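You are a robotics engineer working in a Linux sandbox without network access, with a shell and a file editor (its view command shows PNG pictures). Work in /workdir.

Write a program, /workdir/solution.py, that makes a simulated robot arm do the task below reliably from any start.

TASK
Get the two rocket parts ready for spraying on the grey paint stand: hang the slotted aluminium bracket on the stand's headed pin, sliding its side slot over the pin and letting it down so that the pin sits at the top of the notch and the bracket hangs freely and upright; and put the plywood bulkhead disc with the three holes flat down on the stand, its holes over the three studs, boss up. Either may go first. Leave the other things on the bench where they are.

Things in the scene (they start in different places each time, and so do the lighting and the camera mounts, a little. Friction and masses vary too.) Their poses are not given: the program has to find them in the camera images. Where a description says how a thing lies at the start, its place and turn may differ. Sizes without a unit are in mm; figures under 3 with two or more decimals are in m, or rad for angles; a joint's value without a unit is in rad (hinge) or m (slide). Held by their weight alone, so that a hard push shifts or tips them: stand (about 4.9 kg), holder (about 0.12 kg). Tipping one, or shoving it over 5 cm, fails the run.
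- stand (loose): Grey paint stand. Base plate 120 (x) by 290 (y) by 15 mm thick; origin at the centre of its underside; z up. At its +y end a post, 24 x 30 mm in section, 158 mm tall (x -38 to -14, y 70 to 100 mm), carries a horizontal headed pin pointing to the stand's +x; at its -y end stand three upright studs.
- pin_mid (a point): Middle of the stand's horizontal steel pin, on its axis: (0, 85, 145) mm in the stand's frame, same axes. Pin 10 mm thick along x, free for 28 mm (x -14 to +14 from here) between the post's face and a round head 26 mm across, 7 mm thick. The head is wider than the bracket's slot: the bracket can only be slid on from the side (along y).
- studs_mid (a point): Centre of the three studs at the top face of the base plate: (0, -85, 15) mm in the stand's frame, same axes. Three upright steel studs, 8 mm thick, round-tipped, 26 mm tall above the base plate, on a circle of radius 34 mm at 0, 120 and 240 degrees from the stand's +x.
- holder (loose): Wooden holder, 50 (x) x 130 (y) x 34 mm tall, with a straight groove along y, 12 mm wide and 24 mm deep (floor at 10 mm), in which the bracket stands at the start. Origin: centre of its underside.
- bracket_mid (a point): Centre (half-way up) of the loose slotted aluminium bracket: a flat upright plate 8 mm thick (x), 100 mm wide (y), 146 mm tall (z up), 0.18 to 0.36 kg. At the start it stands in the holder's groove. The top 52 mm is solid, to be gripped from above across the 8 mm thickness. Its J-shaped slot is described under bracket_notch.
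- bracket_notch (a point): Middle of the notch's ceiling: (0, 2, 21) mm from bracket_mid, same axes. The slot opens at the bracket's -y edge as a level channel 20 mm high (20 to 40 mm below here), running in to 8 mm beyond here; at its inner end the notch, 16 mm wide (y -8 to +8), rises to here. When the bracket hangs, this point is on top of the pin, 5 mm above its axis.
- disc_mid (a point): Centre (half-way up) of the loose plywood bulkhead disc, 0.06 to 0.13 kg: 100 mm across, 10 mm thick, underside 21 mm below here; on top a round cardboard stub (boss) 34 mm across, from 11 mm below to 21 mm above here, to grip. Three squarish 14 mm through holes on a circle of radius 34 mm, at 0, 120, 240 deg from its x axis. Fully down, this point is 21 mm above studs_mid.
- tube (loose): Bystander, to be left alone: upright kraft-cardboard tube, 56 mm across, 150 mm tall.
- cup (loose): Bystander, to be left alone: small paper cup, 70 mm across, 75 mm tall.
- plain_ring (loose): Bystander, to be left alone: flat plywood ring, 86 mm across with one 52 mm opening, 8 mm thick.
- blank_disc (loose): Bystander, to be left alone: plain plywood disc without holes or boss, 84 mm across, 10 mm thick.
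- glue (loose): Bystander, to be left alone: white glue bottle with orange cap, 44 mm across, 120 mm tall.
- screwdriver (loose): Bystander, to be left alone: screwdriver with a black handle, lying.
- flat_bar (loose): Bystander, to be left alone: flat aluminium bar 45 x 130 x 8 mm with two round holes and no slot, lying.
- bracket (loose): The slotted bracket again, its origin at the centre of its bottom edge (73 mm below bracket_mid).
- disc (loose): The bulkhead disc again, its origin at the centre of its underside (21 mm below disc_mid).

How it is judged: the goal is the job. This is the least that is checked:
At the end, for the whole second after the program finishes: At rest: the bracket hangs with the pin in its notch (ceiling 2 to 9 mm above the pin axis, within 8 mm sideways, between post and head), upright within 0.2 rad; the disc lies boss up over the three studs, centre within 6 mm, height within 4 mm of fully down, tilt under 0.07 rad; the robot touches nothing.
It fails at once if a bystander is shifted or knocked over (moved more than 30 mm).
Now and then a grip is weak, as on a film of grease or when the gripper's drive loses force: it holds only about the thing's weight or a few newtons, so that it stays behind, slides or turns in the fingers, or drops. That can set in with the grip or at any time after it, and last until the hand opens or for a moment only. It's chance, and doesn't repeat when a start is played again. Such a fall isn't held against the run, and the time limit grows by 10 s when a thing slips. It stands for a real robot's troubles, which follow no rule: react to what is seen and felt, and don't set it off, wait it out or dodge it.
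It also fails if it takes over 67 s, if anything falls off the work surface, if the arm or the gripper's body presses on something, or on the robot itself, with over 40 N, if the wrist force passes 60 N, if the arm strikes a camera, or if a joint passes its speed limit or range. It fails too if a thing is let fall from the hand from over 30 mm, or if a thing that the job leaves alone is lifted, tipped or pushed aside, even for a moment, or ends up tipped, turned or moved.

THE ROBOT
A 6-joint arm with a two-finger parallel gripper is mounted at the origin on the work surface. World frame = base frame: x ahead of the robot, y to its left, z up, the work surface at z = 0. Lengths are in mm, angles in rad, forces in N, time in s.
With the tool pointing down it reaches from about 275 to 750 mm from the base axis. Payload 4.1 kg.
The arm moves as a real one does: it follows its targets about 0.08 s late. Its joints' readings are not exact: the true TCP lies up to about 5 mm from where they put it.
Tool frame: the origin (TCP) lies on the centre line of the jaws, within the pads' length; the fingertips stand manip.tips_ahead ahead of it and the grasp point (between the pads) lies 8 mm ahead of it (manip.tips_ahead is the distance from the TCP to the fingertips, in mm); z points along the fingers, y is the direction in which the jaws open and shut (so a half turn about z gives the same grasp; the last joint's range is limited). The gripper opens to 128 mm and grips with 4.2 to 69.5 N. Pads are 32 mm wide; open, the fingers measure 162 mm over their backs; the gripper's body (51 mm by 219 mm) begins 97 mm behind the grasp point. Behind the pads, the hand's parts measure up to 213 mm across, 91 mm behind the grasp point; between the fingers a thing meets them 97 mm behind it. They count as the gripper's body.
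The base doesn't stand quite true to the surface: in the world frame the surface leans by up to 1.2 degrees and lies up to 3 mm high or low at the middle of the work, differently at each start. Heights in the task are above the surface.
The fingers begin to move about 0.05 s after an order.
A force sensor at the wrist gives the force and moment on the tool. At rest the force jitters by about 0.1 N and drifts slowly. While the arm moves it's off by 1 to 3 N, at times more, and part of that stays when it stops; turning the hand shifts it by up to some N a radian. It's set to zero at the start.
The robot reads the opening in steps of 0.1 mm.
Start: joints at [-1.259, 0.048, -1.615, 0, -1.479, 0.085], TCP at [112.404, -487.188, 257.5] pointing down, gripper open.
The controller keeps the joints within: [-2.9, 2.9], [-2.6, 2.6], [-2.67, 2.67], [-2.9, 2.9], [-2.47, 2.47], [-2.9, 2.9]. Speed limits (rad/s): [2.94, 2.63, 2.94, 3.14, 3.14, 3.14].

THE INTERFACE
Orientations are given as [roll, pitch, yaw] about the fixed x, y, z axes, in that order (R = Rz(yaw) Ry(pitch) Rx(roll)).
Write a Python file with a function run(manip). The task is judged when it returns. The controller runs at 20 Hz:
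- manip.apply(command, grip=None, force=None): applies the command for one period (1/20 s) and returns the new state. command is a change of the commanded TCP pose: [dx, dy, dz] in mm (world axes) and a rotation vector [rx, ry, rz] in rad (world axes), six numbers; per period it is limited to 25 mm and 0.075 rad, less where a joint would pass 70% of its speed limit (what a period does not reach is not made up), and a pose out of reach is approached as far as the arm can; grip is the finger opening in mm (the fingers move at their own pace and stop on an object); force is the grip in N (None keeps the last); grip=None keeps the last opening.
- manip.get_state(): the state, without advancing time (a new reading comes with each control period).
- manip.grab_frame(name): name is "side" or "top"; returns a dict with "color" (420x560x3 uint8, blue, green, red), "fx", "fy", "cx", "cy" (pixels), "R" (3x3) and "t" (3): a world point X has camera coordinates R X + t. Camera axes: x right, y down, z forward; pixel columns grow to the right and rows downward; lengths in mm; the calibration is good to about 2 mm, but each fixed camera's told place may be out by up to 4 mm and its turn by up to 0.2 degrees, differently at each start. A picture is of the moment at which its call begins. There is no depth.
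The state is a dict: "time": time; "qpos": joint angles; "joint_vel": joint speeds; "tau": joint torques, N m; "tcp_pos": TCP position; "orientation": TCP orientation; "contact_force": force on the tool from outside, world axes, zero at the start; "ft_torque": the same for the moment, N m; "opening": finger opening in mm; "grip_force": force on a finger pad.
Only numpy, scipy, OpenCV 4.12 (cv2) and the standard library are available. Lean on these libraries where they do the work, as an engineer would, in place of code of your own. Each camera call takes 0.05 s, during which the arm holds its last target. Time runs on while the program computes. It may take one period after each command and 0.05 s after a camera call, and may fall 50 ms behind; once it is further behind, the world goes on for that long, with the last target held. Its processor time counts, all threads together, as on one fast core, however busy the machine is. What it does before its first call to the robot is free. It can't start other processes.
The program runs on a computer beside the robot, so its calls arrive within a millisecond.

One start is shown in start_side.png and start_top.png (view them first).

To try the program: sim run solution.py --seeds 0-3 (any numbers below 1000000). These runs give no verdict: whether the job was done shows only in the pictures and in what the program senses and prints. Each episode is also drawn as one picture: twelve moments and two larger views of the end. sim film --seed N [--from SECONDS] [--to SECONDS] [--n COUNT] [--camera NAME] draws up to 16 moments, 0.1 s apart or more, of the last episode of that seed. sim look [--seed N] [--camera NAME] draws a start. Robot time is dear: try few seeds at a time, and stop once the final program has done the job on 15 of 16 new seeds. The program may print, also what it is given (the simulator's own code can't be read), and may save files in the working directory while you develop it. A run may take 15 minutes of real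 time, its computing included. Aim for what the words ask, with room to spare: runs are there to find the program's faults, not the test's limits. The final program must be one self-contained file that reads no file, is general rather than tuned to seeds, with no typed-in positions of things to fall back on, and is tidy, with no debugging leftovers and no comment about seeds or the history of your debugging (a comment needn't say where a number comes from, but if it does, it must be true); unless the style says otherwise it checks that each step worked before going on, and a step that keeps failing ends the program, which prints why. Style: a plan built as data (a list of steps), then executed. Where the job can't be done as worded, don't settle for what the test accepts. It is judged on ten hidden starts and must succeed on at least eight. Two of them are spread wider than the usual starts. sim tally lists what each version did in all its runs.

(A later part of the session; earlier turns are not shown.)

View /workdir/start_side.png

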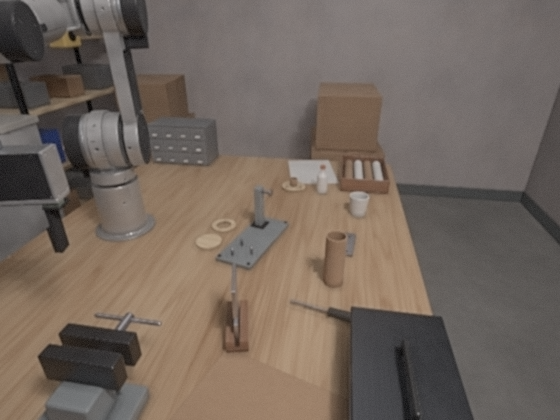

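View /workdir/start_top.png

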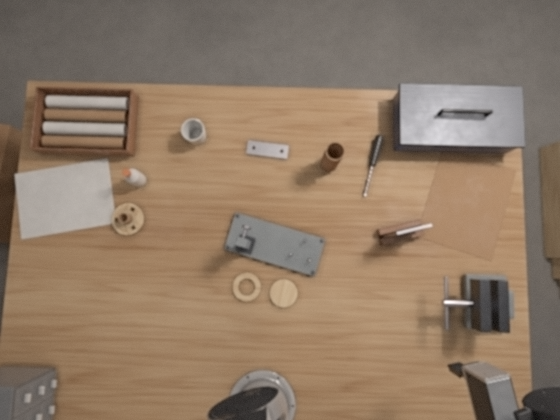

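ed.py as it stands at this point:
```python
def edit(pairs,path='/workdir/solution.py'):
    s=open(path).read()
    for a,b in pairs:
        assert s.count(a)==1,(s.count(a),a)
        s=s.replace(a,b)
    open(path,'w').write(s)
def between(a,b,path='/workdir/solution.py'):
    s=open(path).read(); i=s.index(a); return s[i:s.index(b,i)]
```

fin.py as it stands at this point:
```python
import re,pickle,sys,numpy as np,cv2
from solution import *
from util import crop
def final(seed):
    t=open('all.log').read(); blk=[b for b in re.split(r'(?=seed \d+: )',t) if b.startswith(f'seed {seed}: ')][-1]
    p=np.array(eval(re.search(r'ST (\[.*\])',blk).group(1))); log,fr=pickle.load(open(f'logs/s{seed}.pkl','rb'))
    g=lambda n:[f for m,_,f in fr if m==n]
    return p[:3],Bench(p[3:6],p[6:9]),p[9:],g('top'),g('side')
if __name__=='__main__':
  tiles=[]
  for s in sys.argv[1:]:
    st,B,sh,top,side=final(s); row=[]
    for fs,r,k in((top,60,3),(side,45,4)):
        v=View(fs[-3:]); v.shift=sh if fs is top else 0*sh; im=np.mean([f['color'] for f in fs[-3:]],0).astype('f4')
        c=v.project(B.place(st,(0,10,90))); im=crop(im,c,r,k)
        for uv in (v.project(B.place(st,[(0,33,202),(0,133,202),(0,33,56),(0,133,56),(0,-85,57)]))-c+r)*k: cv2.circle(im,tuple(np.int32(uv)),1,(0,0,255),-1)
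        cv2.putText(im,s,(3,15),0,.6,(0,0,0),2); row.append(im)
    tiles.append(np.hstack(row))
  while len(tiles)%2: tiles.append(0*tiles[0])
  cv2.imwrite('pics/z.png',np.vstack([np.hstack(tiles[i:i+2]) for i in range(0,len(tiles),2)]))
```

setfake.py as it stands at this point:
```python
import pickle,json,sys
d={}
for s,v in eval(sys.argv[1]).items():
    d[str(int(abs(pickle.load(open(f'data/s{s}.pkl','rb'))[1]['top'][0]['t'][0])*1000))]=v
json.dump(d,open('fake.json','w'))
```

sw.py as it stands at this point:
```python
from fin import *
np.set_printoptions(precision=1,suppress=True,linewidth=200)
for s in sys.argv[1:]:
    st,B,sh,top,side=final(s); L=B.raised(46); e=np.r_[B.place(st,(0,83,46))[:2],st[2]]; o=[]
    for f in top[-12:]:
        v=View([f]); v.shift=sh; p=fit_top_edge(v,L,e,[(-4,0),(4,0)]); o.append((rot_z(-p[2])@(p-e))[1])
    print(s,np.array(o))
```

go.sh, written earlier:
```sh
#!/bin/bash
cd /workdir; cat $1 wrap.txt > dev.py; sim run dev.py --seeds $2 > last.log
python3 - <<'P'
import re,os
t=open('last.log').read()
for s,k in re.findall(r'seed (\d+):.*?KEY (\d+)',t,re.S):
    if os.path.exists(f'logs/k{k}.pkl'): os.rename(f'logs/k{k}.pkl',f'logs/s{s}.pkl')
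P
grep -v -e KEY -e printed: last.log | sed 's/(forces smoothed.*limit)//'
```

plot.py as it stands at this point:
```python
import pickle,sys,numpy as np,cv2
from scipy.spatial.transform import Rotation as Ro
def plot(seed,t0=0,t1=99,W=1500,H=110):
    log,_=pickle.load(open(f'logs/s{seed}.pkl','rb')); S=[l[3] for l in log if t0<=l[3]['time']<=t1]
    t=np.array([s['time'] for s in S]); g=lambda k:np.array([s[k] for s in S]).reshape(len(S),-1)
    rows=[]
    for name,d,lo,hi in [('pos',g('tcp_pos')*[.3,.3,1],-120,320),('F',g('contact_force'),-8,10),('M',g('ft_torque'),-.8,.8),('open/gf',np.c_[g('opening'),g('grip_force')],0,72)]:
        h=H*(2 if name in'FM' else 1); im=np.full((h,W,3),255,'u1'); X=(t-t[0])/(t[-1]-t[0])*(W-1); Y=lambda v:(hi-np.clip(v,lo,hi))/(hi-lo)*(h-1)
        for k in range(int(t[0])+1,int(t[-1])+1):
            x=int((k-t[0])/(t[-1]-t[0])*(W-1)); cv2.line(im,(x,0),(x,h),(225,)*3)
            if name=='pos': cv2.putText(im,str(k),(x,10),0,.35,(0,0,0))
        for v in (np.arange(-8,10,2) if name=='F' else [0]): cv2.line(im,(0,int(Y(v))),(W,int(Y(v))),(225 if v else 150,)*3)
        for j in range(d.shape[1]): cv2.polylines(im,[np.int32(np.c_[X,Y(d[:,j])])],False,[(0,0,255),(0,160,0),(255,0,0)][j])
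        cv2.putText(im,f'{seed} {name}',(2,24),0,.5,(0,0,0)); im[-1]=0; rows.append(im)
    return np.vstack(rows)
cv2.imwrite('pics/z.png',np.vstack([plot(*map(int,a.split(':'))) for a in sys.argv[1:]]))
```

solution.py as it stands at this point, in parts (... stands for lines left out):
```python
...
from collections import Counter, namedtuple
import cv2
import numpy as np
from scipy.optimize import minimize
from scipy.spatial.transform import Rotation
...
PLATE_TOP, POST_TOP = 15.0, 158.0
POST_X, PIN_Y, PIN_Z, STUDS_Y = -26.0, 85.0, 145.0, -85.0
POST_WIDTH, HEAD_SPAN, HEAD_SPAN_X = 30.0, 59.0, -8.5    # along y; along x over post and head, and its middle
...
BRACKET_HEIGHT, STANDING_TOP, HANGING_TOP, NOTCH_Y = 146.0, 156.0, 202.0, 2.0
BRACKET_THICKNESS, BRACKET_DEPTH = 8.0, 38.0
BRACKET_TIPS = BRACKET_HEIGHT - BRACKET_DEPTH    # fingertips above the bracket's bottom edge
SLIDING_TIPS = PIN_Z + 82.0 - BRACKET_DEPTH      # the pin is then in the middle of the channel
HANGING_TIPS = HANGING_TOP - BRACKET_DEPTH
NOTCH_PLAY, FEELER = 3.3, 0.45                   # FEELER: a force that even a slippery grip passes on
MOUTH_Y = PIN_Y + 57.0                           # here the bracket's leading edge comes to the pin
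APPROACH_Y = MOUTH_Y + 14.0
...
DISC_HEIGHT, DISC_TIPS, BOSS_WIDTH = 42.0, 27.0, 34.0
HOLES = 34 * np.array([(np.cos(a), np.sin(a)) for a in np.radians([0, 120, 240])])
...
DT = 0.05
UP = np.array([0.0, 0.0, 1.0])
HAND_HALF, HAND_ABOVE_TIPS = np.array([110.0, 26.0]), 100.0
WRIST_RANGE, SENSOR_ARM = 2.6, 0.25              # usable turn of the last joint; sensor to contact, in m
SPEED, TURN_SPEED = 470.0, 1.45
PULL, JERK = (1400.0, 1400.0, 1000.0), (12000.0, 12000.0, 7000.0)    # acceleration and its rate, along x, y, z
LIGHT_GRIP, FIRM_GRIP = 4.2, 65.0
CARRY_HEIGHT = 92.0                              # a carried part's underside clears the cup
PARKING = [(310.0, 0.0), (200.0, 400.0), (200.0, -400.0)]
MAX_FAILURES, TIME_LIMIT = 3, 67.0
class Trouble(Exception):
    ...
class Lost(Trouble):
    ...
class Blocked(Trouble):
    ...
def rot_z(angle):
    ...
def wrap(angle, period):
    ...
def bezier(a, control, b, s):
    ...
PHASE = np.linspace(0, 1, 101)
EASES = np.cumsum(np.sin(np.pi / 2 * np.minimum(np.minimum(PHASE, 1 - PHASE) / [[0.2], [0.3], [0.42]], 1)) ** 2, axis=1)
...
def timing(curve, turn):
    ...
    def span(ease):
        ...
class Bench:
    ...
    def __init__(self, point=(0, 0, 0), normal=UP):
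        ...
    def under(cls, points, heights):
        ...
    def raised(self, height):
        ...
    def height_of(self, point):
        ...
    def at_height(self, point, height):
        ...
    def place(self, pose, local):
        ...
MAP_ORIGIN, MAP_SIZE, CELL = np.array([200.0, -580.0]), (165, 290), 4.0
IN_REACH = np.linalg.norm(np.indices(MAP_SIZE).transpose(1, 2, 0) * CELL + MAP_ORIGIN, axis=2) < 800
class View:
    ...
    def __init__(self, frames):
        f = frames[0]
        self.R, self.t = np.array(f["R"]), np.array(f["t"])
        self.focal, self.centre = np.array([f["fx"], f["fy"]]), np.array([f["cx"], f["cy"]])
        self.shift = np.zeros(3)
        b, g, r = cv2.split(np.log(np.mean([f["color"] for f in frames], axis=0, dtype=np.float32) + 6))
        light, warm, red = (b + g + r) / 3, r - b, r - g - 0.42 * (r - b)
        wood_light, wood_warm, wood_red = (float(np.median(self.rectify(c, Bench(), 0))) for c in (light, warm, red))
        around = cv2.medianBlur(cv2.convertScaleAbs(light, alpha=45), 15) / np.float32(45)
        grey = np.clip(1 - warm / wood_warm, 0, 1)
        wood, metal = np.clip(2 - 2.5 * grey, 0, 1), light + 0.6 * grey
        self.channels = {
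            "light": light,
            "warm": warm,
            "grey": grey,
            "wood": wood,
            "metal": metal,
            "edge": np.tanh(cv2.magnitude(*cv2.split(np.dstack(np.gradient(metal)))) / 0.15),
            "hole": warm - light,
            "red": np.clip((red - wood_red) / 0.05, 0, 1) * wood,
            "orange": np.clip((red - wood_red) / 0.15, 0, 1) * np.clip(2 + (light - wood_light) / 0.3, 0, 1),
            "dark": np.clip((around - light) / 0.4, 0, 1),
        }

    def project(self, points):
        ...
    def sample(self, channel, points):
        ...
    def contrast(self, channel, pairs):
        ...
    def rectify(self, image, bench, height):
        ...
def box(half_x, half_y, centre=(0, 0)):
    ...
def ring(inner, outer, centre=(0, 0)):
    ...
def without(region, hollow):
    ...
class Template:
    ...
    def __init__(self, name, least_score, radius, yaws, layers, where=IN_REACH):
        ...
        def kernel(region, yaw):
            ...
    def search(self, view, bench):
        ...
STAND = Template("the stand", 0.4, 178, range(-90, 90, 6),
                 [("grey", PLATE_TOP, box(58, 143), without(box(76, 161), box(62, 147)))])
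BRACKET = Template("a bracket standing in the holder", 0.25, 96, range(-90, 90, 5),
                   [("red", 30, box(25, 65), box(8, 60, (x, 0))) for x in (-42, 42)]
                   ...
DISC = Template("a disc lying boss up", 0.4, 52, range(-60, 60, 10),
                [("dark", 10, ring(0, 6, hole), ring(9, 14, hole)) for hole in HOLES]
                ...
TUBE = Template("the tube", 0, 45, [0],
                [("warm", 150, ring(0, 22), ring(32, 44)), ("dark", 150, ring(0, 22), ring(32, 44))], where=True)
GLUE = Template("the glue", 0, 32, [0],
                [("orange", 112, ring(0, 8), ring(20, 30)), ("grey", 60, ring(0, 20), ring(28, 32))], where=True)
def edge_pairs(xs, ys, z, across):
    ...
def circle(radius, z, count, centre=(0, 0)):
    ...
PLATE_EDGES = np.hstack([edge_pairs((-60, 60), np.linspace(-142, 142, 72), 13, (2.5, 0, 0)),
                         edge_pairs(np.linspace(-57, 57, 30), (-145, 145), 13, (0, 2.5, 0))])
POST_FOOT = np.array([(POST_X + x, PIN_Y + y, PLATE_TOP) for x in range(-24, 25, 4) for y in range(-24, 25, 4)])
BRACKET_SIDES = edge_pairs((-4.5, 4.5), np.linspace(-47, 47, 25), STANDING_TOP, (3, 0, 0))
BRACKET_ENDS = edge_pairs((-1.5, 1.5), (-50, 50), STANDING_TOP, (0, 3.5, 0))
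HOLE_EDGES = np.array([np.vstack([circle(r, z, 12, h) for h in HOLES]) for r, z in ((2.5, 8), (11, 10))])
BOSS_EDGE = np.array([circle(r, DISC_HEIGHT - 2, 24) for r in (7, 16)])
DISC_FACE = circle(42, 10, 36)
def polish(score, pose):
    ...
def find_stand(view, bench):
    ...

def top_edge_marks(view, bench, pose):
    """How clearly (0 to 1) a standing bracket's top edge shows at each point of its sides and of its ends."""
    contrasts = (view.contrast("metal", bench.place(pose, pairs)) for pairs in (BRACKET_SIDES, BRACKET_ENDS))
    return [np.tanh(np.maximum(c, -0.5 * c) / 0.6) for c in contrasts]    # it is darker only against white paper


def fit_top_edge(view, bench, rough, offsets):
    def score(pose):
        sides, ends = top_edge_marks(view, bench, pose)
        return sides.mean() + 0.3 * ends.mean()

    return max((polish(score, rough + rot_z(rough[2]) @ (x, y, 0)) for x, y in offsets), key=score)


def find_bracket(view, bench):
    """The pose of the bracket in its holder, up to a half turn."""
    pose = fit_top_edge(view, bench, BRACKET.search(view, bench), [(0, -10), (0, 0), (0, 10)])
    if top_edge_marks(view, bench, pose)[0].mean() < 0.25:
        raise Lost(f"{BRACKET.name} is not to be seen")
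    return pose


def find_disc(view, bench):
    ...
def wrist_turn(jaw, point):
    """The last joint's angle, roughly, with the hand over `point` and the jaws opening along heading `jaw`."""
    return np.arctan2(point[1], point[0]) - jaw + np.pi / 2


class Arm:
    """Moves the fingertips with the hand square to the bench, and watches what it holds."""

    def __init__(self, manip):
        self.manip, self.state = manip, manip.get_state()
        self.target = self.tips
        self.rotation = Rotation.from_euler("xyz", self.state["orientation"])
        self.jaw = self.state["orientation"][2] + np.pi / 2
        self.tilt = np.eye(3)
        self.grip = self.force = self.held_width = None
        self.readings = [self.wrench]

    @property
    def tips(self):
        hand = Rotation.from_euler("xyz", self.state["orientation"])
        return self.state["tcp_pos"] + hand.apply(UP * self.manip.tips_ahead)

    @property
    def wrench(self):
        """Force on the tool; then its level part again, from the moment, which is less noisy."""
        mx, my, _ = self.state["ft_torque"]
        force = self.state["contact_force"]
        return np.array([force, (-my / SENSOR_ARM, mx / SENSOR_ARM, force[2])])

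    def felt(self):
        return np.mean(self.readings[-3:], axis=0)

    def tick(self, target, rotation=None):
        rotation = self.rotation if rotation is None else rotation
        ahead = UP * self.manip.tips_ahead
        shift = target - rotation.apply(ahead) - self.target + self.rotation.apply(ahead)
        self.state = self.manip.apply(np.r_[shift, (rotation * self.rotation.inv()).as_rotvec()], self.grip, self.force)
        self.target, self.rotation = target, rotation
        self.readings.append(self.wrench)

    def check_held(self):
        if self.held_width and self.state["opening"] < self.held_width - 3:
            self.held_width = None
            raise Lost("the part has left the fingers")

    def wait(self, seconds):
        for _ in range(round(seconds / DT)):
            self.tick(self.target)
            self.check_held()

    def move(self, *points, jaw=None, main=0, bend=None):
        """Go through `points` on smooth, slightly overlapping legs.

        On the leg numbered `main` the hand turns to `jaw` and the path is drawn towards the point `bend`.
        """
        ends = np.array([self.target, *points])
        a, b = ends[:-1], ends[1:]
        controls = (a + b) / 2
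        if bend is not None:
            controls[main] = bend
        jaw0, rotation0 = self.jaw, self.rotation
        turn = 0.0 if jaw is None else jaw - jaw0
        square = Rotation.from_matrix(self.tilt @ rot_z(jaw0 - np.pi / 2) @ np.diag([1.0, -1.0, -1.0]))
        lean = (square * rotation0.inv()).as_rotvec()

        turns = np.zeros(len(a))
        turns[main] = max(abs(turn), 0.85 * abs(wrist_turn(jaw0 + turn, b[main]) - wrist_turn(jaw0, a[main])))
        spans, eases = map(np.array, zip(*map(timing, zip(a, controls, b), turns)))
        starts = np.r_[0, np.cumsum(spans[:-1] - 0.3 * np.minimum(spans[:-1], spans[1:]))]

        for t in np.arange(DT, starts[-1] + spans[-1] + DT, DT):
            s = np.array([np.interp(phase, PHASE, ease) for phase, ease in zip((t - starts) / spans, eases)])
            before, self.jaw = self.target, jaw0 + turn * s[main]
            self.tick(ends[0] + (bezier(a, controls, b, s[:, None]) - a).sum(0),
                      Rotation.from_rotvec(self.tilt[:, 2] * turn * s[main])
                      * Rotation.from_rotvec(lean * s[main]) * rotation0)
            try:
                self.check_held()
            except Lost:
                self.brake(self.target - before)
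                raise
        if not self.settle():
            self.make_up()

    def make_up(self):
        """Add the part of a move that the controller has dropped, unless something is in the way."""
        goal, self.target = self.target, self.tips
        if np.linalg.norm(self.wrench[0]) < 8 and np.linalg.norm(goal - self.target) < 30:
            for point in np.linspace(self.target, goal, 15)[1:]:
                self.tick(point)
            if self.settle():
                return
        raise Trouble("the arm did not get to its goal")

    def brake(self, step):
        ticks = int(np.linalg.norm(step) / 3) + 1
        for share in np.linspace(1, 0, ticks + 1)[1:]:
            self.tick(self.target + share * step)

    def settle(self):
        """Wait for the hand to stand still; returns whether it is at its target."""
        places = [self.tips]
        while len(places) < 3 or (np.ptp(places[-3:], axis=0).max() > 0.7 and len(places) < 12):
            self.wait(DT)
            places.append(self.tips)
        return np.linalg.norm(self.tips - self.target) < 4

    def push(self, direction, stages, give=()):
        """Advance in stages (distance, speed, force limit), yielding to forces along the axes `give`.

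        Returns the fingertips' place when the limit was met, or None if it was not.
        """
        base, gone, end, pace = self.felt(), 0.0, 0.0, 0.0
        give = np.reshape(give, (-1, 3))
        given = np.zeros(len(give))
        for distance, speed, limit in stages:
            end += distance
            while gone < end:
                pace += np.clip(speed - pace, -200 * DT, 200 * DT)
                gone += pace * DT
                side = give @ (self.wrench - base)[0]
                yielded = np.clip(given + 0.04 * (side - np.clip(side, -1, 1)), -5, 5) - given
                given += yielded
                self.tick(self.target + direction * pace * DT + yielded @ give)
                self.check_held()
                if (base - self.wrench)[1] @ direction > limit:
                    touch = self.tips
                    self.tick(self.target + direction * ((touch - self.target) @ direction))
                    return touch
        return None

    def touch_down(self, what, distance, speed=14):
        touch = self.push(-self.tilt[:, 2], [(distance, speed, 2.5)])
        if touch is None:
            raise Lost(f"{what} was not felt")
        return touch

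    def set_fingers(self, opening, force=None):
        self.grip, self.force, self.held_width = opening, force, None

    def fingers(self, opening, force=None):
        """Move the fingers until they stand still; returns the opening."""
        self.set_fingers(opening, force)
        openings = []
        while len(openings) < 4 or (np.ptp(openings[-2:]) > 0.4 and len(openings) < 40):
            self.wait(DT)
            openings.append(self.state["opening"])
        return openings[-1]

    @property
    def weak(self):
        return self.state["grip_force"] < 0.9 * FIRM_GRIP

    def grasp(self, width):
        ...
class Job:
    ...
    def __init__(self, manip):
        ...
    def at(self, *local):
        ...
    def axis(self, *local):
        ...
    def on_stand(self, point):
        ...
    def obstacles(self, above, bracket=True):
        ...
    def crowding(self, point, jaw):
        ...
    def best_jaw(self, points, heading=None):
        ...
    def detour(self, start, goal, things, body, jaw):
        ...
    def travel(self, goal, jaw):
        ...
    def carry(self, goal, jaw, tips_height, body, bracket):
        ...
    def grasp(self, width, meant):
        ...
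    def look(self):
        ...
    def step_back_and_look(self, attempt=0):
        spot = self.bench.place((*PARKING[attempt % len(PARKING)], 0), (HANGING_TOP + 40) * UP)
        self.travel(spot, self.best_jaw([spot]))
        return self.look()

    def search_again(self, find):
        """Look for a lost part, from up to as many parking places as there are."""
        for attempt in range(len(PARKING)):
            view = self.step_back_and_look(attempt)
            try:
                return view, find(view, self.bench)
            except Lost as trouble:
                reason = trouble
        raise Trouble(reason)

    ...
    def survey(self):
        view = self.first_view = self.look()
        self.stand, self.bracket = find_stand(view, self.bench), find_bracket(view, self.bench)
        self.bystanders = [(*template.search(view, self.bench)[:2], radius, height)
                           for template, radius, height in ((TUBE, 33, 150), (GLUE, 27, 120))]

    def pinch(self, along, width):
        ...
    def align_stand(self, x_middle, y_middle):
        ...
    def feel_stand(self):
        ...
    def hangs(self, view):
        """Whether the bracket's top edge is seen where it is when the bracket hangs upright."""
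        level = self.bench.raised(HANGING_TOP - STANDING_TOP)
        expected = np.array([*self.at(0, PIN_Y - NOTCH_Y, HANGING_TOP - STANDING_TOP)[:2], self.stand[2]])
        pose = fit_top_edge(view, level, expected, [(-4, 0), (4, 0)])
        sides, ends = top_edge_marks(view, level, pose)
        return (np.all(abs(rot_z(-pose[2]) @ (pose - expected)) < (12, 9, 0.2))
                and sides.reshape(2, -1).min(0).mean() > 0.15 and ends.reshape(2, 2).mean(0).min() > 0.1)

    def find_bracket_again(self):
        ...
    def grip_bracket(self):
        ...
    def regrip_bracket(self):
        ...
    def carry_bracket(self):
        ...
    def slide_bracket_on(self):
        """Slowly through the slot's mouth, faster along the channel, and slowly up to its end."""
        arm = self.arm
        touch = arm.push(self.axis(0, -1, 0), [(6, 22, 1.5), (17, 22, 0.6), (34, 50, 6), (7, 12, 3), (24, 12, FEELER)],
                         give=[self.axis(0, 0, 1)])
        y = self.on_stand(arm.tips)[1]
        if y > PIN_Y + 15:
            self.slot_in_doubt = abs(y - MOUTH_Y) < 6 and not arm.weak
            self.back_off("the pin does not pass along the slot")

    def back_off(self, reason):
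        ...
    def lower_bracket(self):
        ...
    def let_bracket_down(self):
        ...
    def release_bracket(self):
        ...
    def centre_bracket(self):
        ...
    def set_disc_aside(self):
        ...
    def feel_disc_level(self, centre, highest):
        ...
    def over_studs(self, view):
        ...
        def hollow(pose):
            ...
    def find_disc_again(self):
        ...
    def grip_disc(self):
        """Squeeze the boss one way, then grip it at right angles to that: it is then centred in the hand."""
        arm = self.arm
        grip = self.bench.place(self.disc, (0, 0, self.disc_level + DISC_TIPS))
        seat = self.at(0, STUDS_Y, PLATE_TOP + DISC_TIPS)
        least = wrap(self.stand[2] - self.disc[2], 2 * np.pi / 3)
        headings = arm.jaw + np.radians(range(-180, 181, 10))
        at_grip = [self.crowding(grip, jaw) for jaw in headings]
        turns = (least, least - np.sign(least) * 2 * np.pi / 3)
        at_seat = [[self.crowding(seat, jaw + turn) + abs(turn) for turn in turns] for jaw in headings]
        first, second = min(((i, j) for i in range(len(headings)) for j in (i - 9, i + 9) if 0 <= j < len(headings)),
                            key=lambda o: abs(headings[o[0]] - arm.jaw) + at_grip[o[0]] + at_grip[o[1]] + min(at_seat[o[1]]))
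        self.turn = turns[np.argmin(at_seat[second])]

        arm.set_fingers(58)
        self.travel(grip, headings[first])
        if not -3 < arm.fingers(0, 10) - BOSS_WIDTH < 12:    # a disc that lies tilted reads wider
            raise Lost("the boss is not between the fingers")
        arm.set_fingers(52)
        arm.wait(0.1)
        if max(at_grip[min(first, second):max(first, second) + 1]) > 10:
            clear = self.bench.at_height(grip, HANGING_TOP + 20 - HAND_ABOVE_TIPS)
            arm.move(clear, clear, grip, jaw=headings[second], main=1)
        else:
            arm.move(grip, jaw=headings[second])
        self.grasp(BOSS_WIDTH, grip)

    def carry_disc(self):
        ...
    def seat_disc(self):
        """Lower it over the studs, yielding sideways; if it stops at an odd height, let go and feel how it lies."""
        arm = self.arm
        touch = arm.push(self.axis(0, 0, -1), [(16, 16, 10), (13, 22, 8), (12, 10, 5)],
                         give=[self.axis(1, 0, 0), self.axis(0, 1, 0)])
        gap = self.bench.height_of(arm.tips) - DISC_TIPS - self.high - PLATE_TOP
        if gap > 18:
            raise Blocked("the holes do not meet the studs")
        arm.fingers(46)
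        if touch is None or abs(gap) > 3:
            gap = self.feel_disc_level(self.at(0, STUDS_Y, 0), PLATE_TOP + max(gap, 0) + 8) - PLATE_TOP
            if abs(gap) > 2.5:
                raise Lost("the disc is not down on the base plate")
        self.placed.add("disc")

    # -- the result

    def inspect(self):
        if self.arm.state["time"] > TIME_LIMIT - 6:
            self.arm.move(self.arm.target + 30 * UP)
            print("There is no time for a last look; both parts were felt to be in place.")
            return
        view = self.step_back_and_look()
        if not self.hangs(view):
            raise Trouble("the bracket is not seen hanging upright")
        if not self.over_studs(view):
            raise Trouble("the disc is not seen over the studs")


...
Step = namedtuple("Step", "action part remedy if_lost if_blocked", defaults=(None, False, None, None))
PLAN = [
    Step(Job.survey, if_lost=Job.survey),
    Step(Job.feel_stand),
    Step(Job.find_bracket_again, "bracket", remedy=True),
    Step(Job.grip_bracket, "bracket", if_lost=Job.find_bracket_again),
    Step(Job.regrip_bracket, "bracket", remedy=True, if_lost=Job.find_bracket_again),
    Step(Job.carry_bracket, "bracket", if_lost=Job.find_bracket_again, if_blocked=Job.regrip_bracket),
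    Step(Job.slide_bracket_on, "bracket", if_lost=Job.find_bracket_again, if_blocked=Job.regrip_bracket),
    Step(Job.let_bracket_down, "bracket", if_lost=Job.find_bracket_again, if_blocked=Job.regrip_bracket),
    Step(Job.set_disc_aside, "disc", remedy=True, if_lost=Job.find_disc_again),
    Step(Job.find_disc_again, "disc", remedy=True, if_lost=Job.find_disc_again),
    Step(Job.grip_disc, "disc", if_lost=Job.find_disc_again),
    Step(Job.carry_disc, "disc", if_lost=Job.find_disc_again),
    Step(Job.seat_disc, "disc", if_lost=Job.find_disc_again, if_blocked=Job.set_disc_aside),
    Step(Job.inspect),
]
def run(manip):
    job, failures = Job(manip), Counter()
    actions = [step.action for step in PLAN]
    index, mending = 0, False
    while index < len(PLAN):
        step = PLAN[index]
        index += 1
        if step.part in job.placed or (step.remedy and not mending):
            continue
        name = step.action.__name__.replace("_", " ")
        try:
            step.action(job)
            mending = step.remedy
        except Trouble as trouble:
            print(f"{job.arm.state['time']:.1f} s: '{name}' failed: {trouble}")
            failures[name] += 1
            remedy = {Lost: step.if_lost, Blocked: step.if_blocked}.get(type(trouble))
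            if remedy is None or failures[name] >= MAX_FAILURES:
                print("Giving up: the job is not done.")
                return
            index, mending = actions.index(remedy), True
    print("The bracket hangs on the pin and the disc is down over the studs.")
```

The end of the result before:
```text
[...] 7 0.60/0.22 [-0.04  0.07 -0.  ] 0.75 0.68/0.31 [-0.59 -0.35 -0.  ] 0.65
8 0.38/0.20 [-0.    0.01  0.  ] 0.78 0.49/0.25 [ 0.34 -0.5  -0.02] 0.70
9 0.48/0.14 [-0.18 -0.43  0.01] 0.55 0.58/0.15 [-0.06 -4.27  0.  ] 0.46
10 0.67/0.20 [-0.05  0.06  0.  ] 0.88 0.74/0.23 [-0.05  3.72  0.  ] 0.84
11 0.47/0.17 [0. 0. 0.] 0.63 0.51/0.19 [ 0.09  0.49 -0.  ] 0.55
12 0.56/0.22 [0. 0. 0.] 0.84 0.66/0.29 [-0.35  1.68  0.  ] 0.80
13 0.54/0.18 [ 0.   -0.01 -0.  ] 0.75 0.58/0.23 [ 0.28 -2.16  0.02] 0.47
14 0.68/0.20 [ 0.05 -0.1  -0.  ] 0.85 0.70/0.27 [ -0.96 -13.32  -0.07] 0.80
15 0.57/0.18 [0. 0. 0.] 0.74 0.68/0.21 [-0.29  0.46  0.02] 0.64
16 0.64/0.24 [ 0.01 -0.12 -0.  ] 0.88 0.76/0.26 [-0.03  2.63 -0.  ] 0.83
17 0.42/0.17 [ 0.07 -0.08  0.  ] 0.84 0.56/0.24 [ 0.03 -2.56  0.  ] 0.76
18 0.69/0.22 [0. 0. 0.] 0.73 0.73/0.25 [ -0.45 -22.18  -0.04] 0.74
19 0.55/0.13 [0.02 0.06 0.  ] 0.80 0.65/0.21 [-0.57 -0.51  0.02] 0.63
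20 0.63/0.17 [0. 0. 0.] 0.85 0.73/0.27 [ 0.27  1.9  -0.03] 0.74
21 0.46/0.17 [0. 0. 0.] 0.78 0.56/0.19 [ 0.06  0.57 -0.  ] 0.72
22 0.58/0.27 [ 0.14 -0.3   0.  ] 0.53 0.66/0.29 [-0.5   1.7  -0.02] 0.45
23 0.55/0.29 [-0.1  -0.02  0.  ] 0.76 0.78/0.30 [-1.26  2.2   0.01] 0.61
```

```bash
cd /workdir; python3 - <<'E'
from ed import *
edit([
("        return sides.mean() + 0.3 * ends.mean()\n","        return sides.mean() + 0.3 * ends.mean() - np.sum((pose - rough)[:2] ** 2) / 40 ** 2\n"),
("def fit_top_edge(view, bench, rough, offsets):\n",'def fit_top_edge(view, bench, rough, offsets):\n    """The best pose of the top edge near `rough`, starting from each of the offsets."""\n'),
("[(0, -10), (0, 0), (0, 10)]","[(0, -7), (0, 0), (0, 7)]"),
("cv2.magnitude(*cv2.split(np.dstack(np.gradient(metal))))","np.hypot(*np.gradient(metal))"),
("arm.fingers(46)","arm.fingers(46, 10)"),
("""        touch = arm.push(self.axis(0, -1, 0), [(6, 22, 1.5), (17, 22, 0.6), (34, 50, 6), (7, 12, 3), (24, 12, FEELER)],
                         give""","""        arm.push(self.axis(0, -1, 0), [(6, 22, 1.5), (17, 22, 0.6), (34, 50, 6), (7, 12, 3), (24, 12, FEELER)],
                 give"""),
(between("        first, second = min(","        self.turn = turns["),"""        pairs = [(i, j) for i in range(len(headings)) for j in (i - 9, i + 9) if 0 <= j < len(headings)]
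        costs = [abs(headings[i] - arm.jaw) + at_grip[i] + at_grip[j] + min(at_seat[j]) for i, j in pairs]
        first, second = pairs[np.argmin(costs)]
"""),
("PARKING[attempt % len(PARKING)]","PARKING[attempt]"),
("Look for a lost part, from up to as many parking places as there are.","Look for a lost part, parking the arm elsewhere if it may be hiding it."),
("    def weak(self):\n",'    def weak(self):\n        """Whether a firm grip reads too low; a greasy one does not show here."""\n'),
("    def felt(self):\n",'    def felt(self):\n        """The wrench, averaged over the last readings."""\n'),
("    def inspect(self):\n",'    def inspect(self):\n        """Move clear and check both parts in the picture."""\n'),
("            mending = step.remedy\n","            mending = step.remedy\n            print(f\"{job.arm.state['time']:.1f} s: {name}: done\")\n"),
("TUBE, 33, 150), (GLUE, 27, 120))]","TUBE, 33, 150), (GLUE, 27, 120))]"),
])
E
python3 pp.py | awk '{print $1,$(NF-4),$(NF-3),$(NF-2),$(NF-1),$NF}' | paste - - -; python3 - <<'E'
from fin import *
class M:
    tips_ahead=19
    def get_state(s): return pickle.load(open('data/s0.pkl','rb'))[0]
for s in (4,5,6,7,8,9,10,11,12,16,17,19,20,21,22,23):
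    st,B,sh,top,side=final(s); j=Job(M()); j.stand,j.bench=st,B; r=[]
    for fs in(top[-3:],top[:3]):
        v=View(fs); v.shift=sh; r+=[bool(j.hangs(v)),bool(j.over_studs(v))]
    print(s,r,end='; ')
E
python3 setfake.py "{0:[(1,0.2,.7,-3)]}"; ./go.sh solution.py 0; python3 -m pyflakes solution.py; awk 'length>120' solution.py
```

```text
0 0.55/0.21 [0.69 0.46 0.03] 0.75	1 0.72/0.27 [-0.08 -0.04 -0.01] 0.75	2 0.65/0.24 [-1.46 -0.66 -0.01] 0.53
3 0.62/0.27 [-1.49 0.05 -0.01] 0.58	4 0.68/0.29 [-1.95 -1.79 -0.01] 0.40	5 [ 0.3 -3.13 -0.01] 0.66
6 [ 0.48 -0.3 -0.02] 0.65	7 [-0.61 -0.26 -0. ] 0.65	8 [ 0.3 -0.86 -0.02] 0.70
9 [-0.14 -4.38 0. ] 0.46	10 [-0.08 3.18 -0. ] 0.83	11 [ 0.38 0.05 -0.01] 0.56
12 [-0.29 1.7 -0. ] 0.80	13 [ 0.07 -2.03 0.02] 0.47	14 [ 0.25 0.22 -0.01] 0.79
15 0.68/0.21 [-0.12 0.27 0.01] 0.63	16 [-0.02 2.55 -0. ] 0.83	17 0.07 -2.71 0. ] 0.76
18 0.73/0.25 [-0.35 -1.13 0.01] 0.67	19 0.65/0.21 [-0.7 -0.81 0.03] 0.63	20 [ 0.24 1.8 -0.03] 0.74
21 0.1 0.18 -0. ] 0.72	22 0.66/0.29 [-0.61 1.82 -0.01] 0.45	23 0.78/0.30 [-1.34 2.15 0.01] 0.61
4 [True, True, False, False]; 5 [True, True, False, False]; 6 [True, True, False, False]; 7 [True, True, False, False]; 8 [True, True, False, False]; 9 [True, True, False, False]; 10 [True, True, False, False]; 11 [True, True, False, False]; 12 [True, True, False, False]; 16 [True, True, False, False]; 17 [True, True, False, False]; 19 [True, True, False, False]; 20 [True, True, False, False]; 21 [True, True, False, False]; 22 [True, True, False, False]; 23 [True, True, False, False]; seed 0: ran (51.06 s, 2.01 s of it while the program computed)
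  peaks : {'wrist_N': 28.74, 'joint_speed': 0.49}
    0.0 s: survey: done
    15.6 s: feel stand: done
    19.7 s: gb: done
    20.8 s: 'carry bracket' failed: the part has left the fingers
    22.9 s: find bracket again: done
    26.6 s: gb: done
    30.2 s: carry bracket: done
    33.3 s: slide bracket on: done
    35.7 s: let bracket down: done
    41.0 s: grip disc: done
    44.0 s: cd: done
    46.7 s: seat disc: done
    49.0 s: inspect: done
    The bracket hangs on the pin and the disc is down over the studs.
1 run
```

```bash
cd /workdir; cat > ends.py <<'E'
import glob,os,sys,cv2,numpy as np
t=[]
for s in sys.argv[1:]:
    im=cv2.imread(max(glob.glob(f'pics/film_*_{s}.png'),key=os.path.getmtime))
    a=im[775:1000,90:490]; b=cv2.resize(im[830:1020,810:1030],(260,225),interpolation=cv2.INTER_CUBIC)
    x=cv2.resize(np.hstack([a,b]),None,fx=1.4,fy=1.4,interpolation=cv2.INTER_CUBIC); cv2.putText(x,s,(5,20),0,.7,(0,0,255),2); t.append(x)
cv2.imwrite('pics/z.png',np.vstack([np.hstack(t[i:i+2]) for i in range(0,len(t),2)]))
E
sim run solution.py --seeds 100-107 | tee f1.log | grep -v -e ': done' -e printed -e drawn | sed 's/(forces smoothed.*limit)//'; python3 ends.py $(seq 100 107)
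```

View /workdir/pics/z.png

```text
seed 100: ran (41.87 s, 1.42 s of it while the program computed)
  peaks : {'wrist_N': 20.57, 'joint_speed': 0.46}
    The bracket hangs on the pin and the disc is down over the studs.
seed 101: ran (45.5 s, 1.5 s of it while the program computed)
  peaks : {'wrist_N': 24.03, 'joint_speed': 0.54}
    20.6 s: the grip is weak
    The bracket hangs on the pin and the disc is down over the studs.
seed 102: ran (43.83 s, 1.48 s of it while the program computed)
  peaks : {'wrist_N': 23.21, 'joint_speed': 0.5}
    The bracket hangs on the pin and the disc is down over the studs.
seed 103: ran (42.63 s, 1.48 s of it while the program computed)
  peaks : {'wrist_N': 35.66, 'joint_speed': 0.5}
    33.1 s: the grip is weak
    The bracket hangs on the pin and the disc is down over the studs.
seed 104: ran (42.42 s, 1.37 s of it while the program computed)
  peaks : {'wrist_N': 25.77, 'joint_speed': 0.51}
    The bracket hangs on the pin and the disc is down over the studs.
seed 105: ran (44.43 s, 1.53 s of it while the program computed)
  peaks : {'wrist_N': 22.17, 'joint_speed': 0.52}
    The bracket hangs on the pin and the disc is down over the studs.
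seed 106: ran (42.75 s, 1.4 s of it while the program computed)
  peaks : {'wrist_N': 22.13, 'joint_speed': 0.52}
    The bracket hangs on the pin and the disc is down over the studs.
seed 107: ran (45.36 s, 1.56 s of it while the program computed)
  peaks : {'wrist_N': 18.07, 'joint_speed': 0.56}
    20.7 s: the grip is weak
    43.9 s: 'inspect' failed: the bracket is not seen hanging upright
    Giving up: the job is not done.
8 run
```

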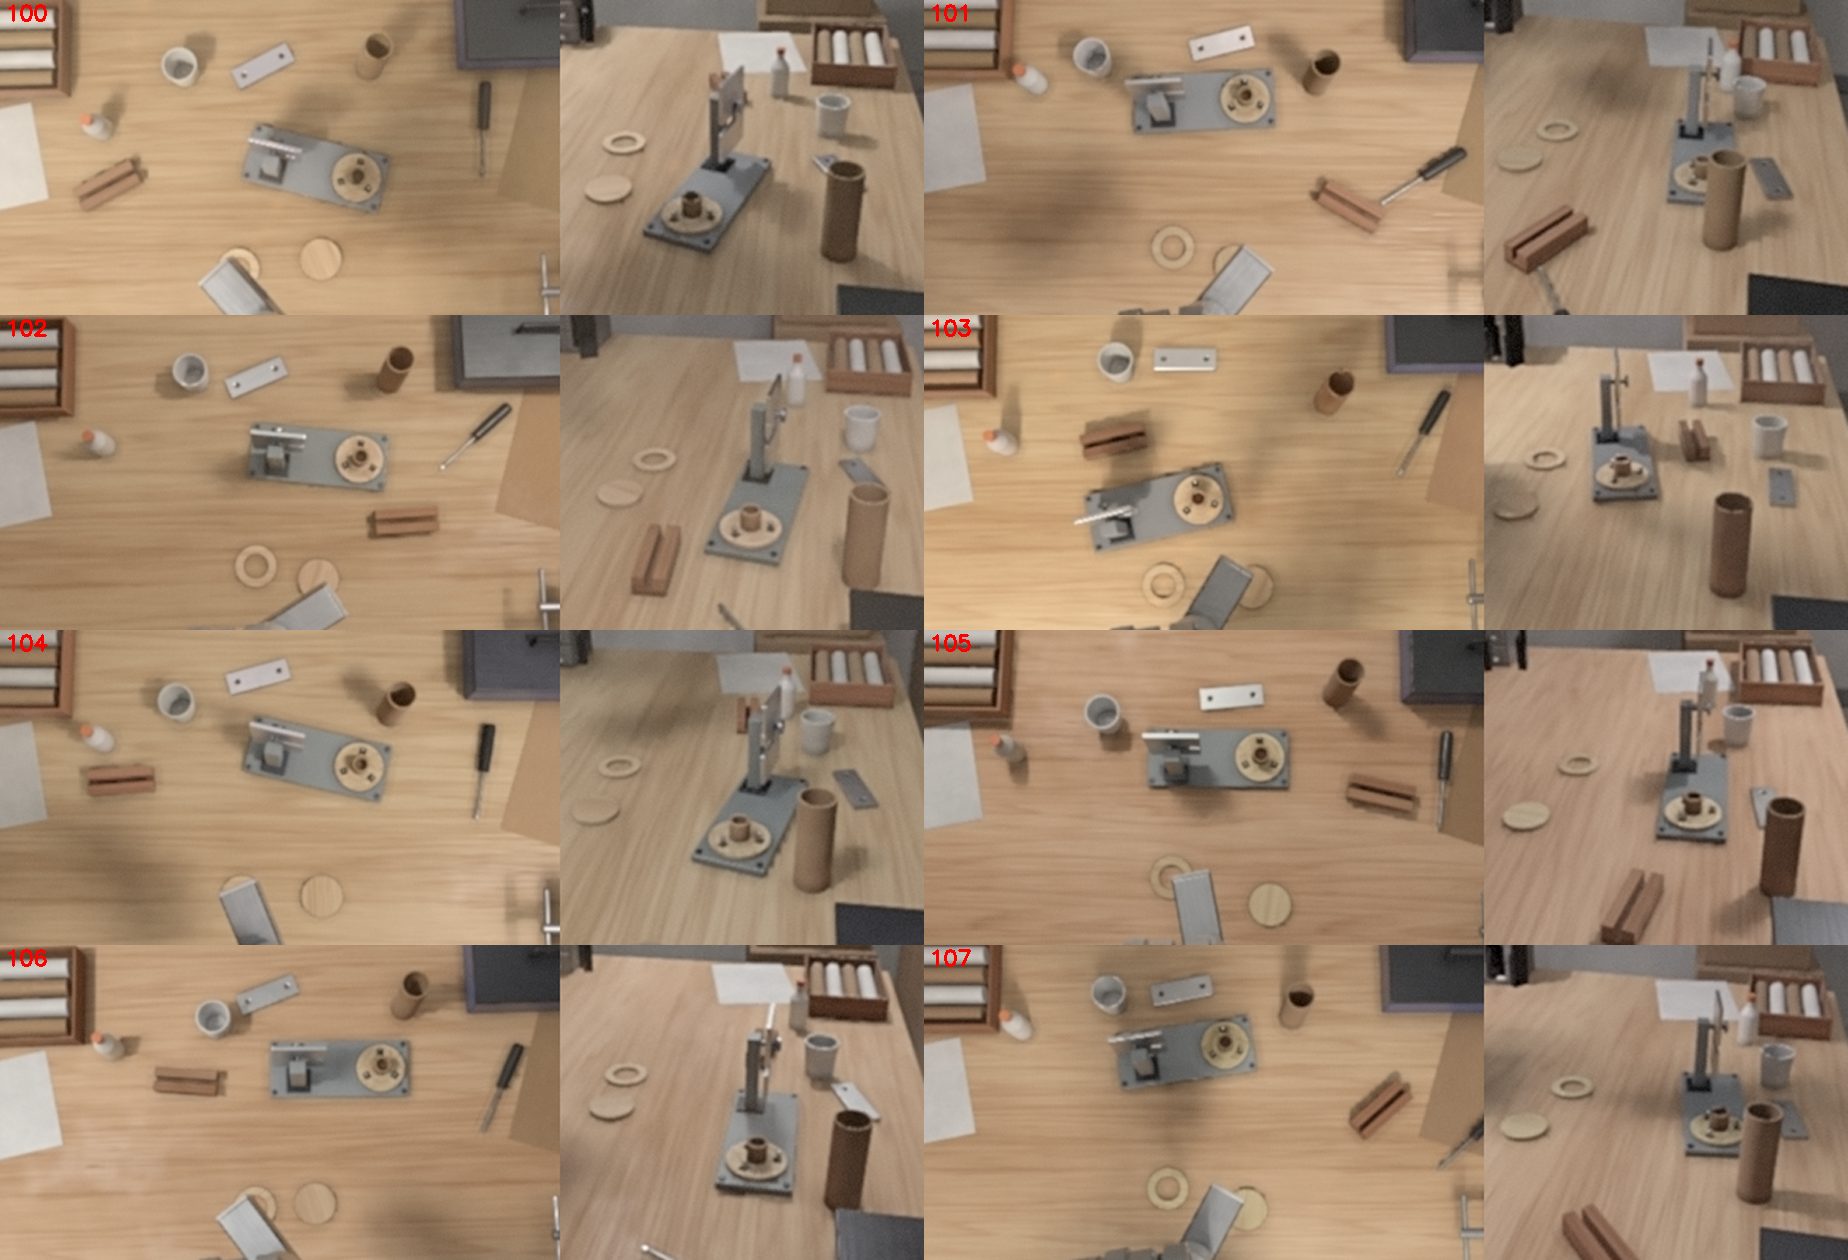

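```bash
cd /workdir; python3 - <<'E'
s=open('wrap.txt').read()
s=s.replace("    try: _run(M())\n","""    def insp(job):
        print('ST',list(map(float,[*job.stand,*job.bench.point,*job.bench.normal,*job.camera_shift]))); Job.inspect(job)
    PLAN[-1]=PLAN[-1]._replace(action=insp)
    try: _run(M())\n""").replace("range(12): M().grab_frame('top')","range(12): M().grab_frame('top')\n        for _ in range(3): M().grab_frame('side')")
open('wrap.txt','w').write(s)
E
echo {} > fake.json; ./go.sh solution.py 107 | grep -v ': done'; python3 fin.py 107; python3 sw.py 107; cat > hk.py <<'E'
from fin import *
np.set_printoptions(precision=2,suppress=True)
for s in sys.argv[1:]:
  st,B,sh,top,side=final(s); L=B.raised(46); e=np.r_[B.place(st,(0,83,46))[:2],st[2]]; o=[]
  for fs in (top[-3:],top[:3]):
    v=View(fs); v.shift=sh
    p=fit_top_edge(v,L,e,[(-4,0),(4,0)]); a,b=top_edge_marks(v,L,p); o+=[rot_z(-p[2])@(p-e),'%.2f'%a.reshape(2,-1).min(0).mean(),b.reshape(2,2).mean(0),'|']
  print(s,*o)
E
python3 hk.py 107 4 5 6 9 11 12 16 21
```

View /workdir/pics/z.png

```text
seed 107: ran (45.43 s, 1.48 s of it while the program computed)
  peaks : {'wrist_N': 18.08, 'joint_speed': 0.56}
    43.2 s: 'insp' failed: the bracket is not seen hanging upright
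    Giving up: the job is not done.
1 run
107 [-0.4 -0.7  0.1  0.2 -0.2  0.4  0.1 -0.1 -0.1  0.1  0.1 -0.2]
107 [-1.79  0.08  0.02] 0.62 [0.03 0.6 ] | [ 2.09 -2.65  0.01] 0.07 [0.08 0.05] |
4 [-3.68 -3.32 -0.01] 0.52 [0.44 0.53] | [ 9.29 -2.43  0.25] 0.08 [0.28 0.02] |
5 [ 0.05 -0.95  0.02] 0.52 [0.67 0.48] | [ 5.71 -1.88  0.21] 0.10 [0.13 0.01] |
6 [-3.97  0.19  0.01] 0.64 [0.4  0.59] | [ 7.21 -1.64 -0.01] 0.08 [0.02 0.18] |
9 [-0.83 -1.3  -0.01] 0.33 [0.42 0.37] | [ 8.49 -5.88  0.12] 0.09 [0.07 0.35] |
11 [-3.4  0.3  0. ] 0.54 [0.31 0.47] | [-2.32 -0.14 -0.29] 0.03 [0.02 0.1 ] |
12 [-1.17 -3.89  0.  ] 0.49 [0.41 0.65] | [ 6.19 -4.46  0.03] 0.11 [0.02 0.07] |
16 [-1.58  2.21  0.02] 0.36 [0.33 0.55] | [ 5.65 -5.15  0.27] 0.11 [0.19 0.07] |
21 [-0.3  -1.52  0.01] 0.39 [0.23 0.65] | [-5.59 -0.74  0.02] 0.01 [0.01 0.46] |
```

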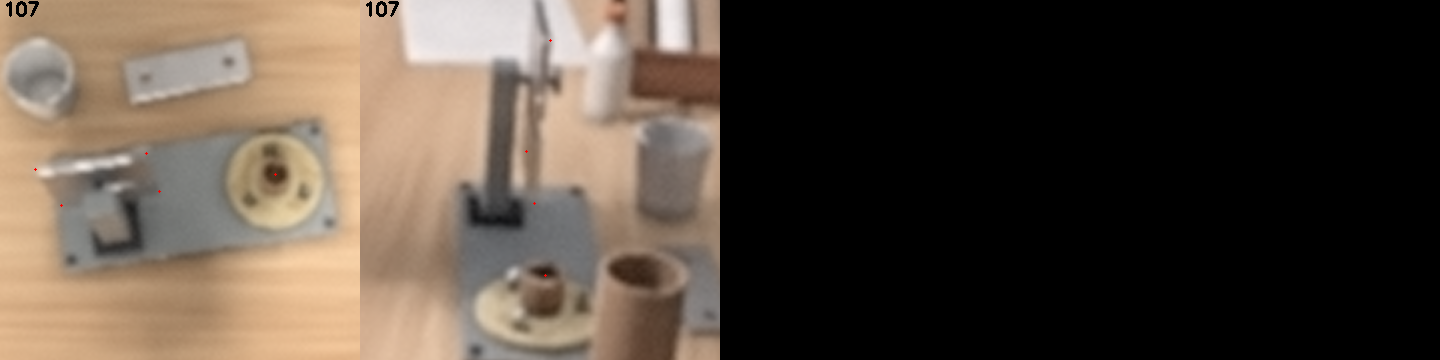

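```bash
cd /workdir; python3 - <<'E'
from ed import *
edit([
("""        return (np.all(abs(rot_z(-pose[2])""","""        outer_end = ends.reshape(2, 2)[:, 1].mean()    # the other end may not show against the grey base plate
        return (np.all(abs(rot_z(-pose[2])"""),
("> 0.15 and ends.reshape(2, 2).mean(0).min() > 0.1)","> 0.2 and outer_end > 0.15)"),
])
E
sim run solution.py --seeds 200-207 | tee f2.log | grep -v -e ': done' -e printed -e drawn | sed 's/(forces smoothed.*limit)//'; python3 ends.py $(seq 200 207)
```

View /workdir/pics/z.png

```text
seed 200: ran (42.18 s, 1.43 s of it while the program computed)
  peaks : {'wrist_N': 32.44, 'joint_speed': 0.49}
    The bracket hangs on the pin and the disc is down over the studs.
seed 201: ran (43.49 s, 1.54 s of it while the program computed)
  peaks : {'wrist_N': 24.24, 'joint_speed': 0.54}
    The bracket hangs on the pin and the disc is down over the studs.
seed 202: ran (45.38 s, 1.48 s of it while the program computed)
  peaks : {'wrist_N': 27.45, 'joint_speed': 0.5}
    35.5 s: the grip is weak
    The bracket hangs on the pin and the disc is down over the studs.
seed 203: ran (43.63 s, 1.57 s of it while the program computed)
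  peaks : {'wrist_N': 26.73, 'joint_speed': 0.52}
    20.6 s: the grip is weak
    The bracket hangs on the pin and the disc is down over the studs.
seed 204: ran (44.79 s, 1.54 s of it while the program computed)
  peaks : {'wrist_N': 32.78, 'joint_speed': 0.55}
    The bracket hangs on the pin and the disc is down over the studs.
seed 205: ran (44.83 s, 1.48 s of it while the program computed)
  peaks : {'wrist_N': 27.78, 'joint_speed': 0.5}
    20.4 s: the grip is weak
    The bracket hangs on the pin and the disc is down over the studs.
seed 206: ran (45.56 s, 1.56 s of it while the program computed)
  peaks : {'wrist_N': 19.73, 'joint_speed': 0.52}
    35.1 s: the grip is weak
    The bracket hangs on the pin and the disc is down over the studs.
seed 207: ran (44.43 s, 1.57 s of it while the program computed)
  peaks : {'wrist_N': 29.15, 'joint_speed': 0.48}
    The bracket hangs on the pin and the disc is down over the studs.
8 run
```

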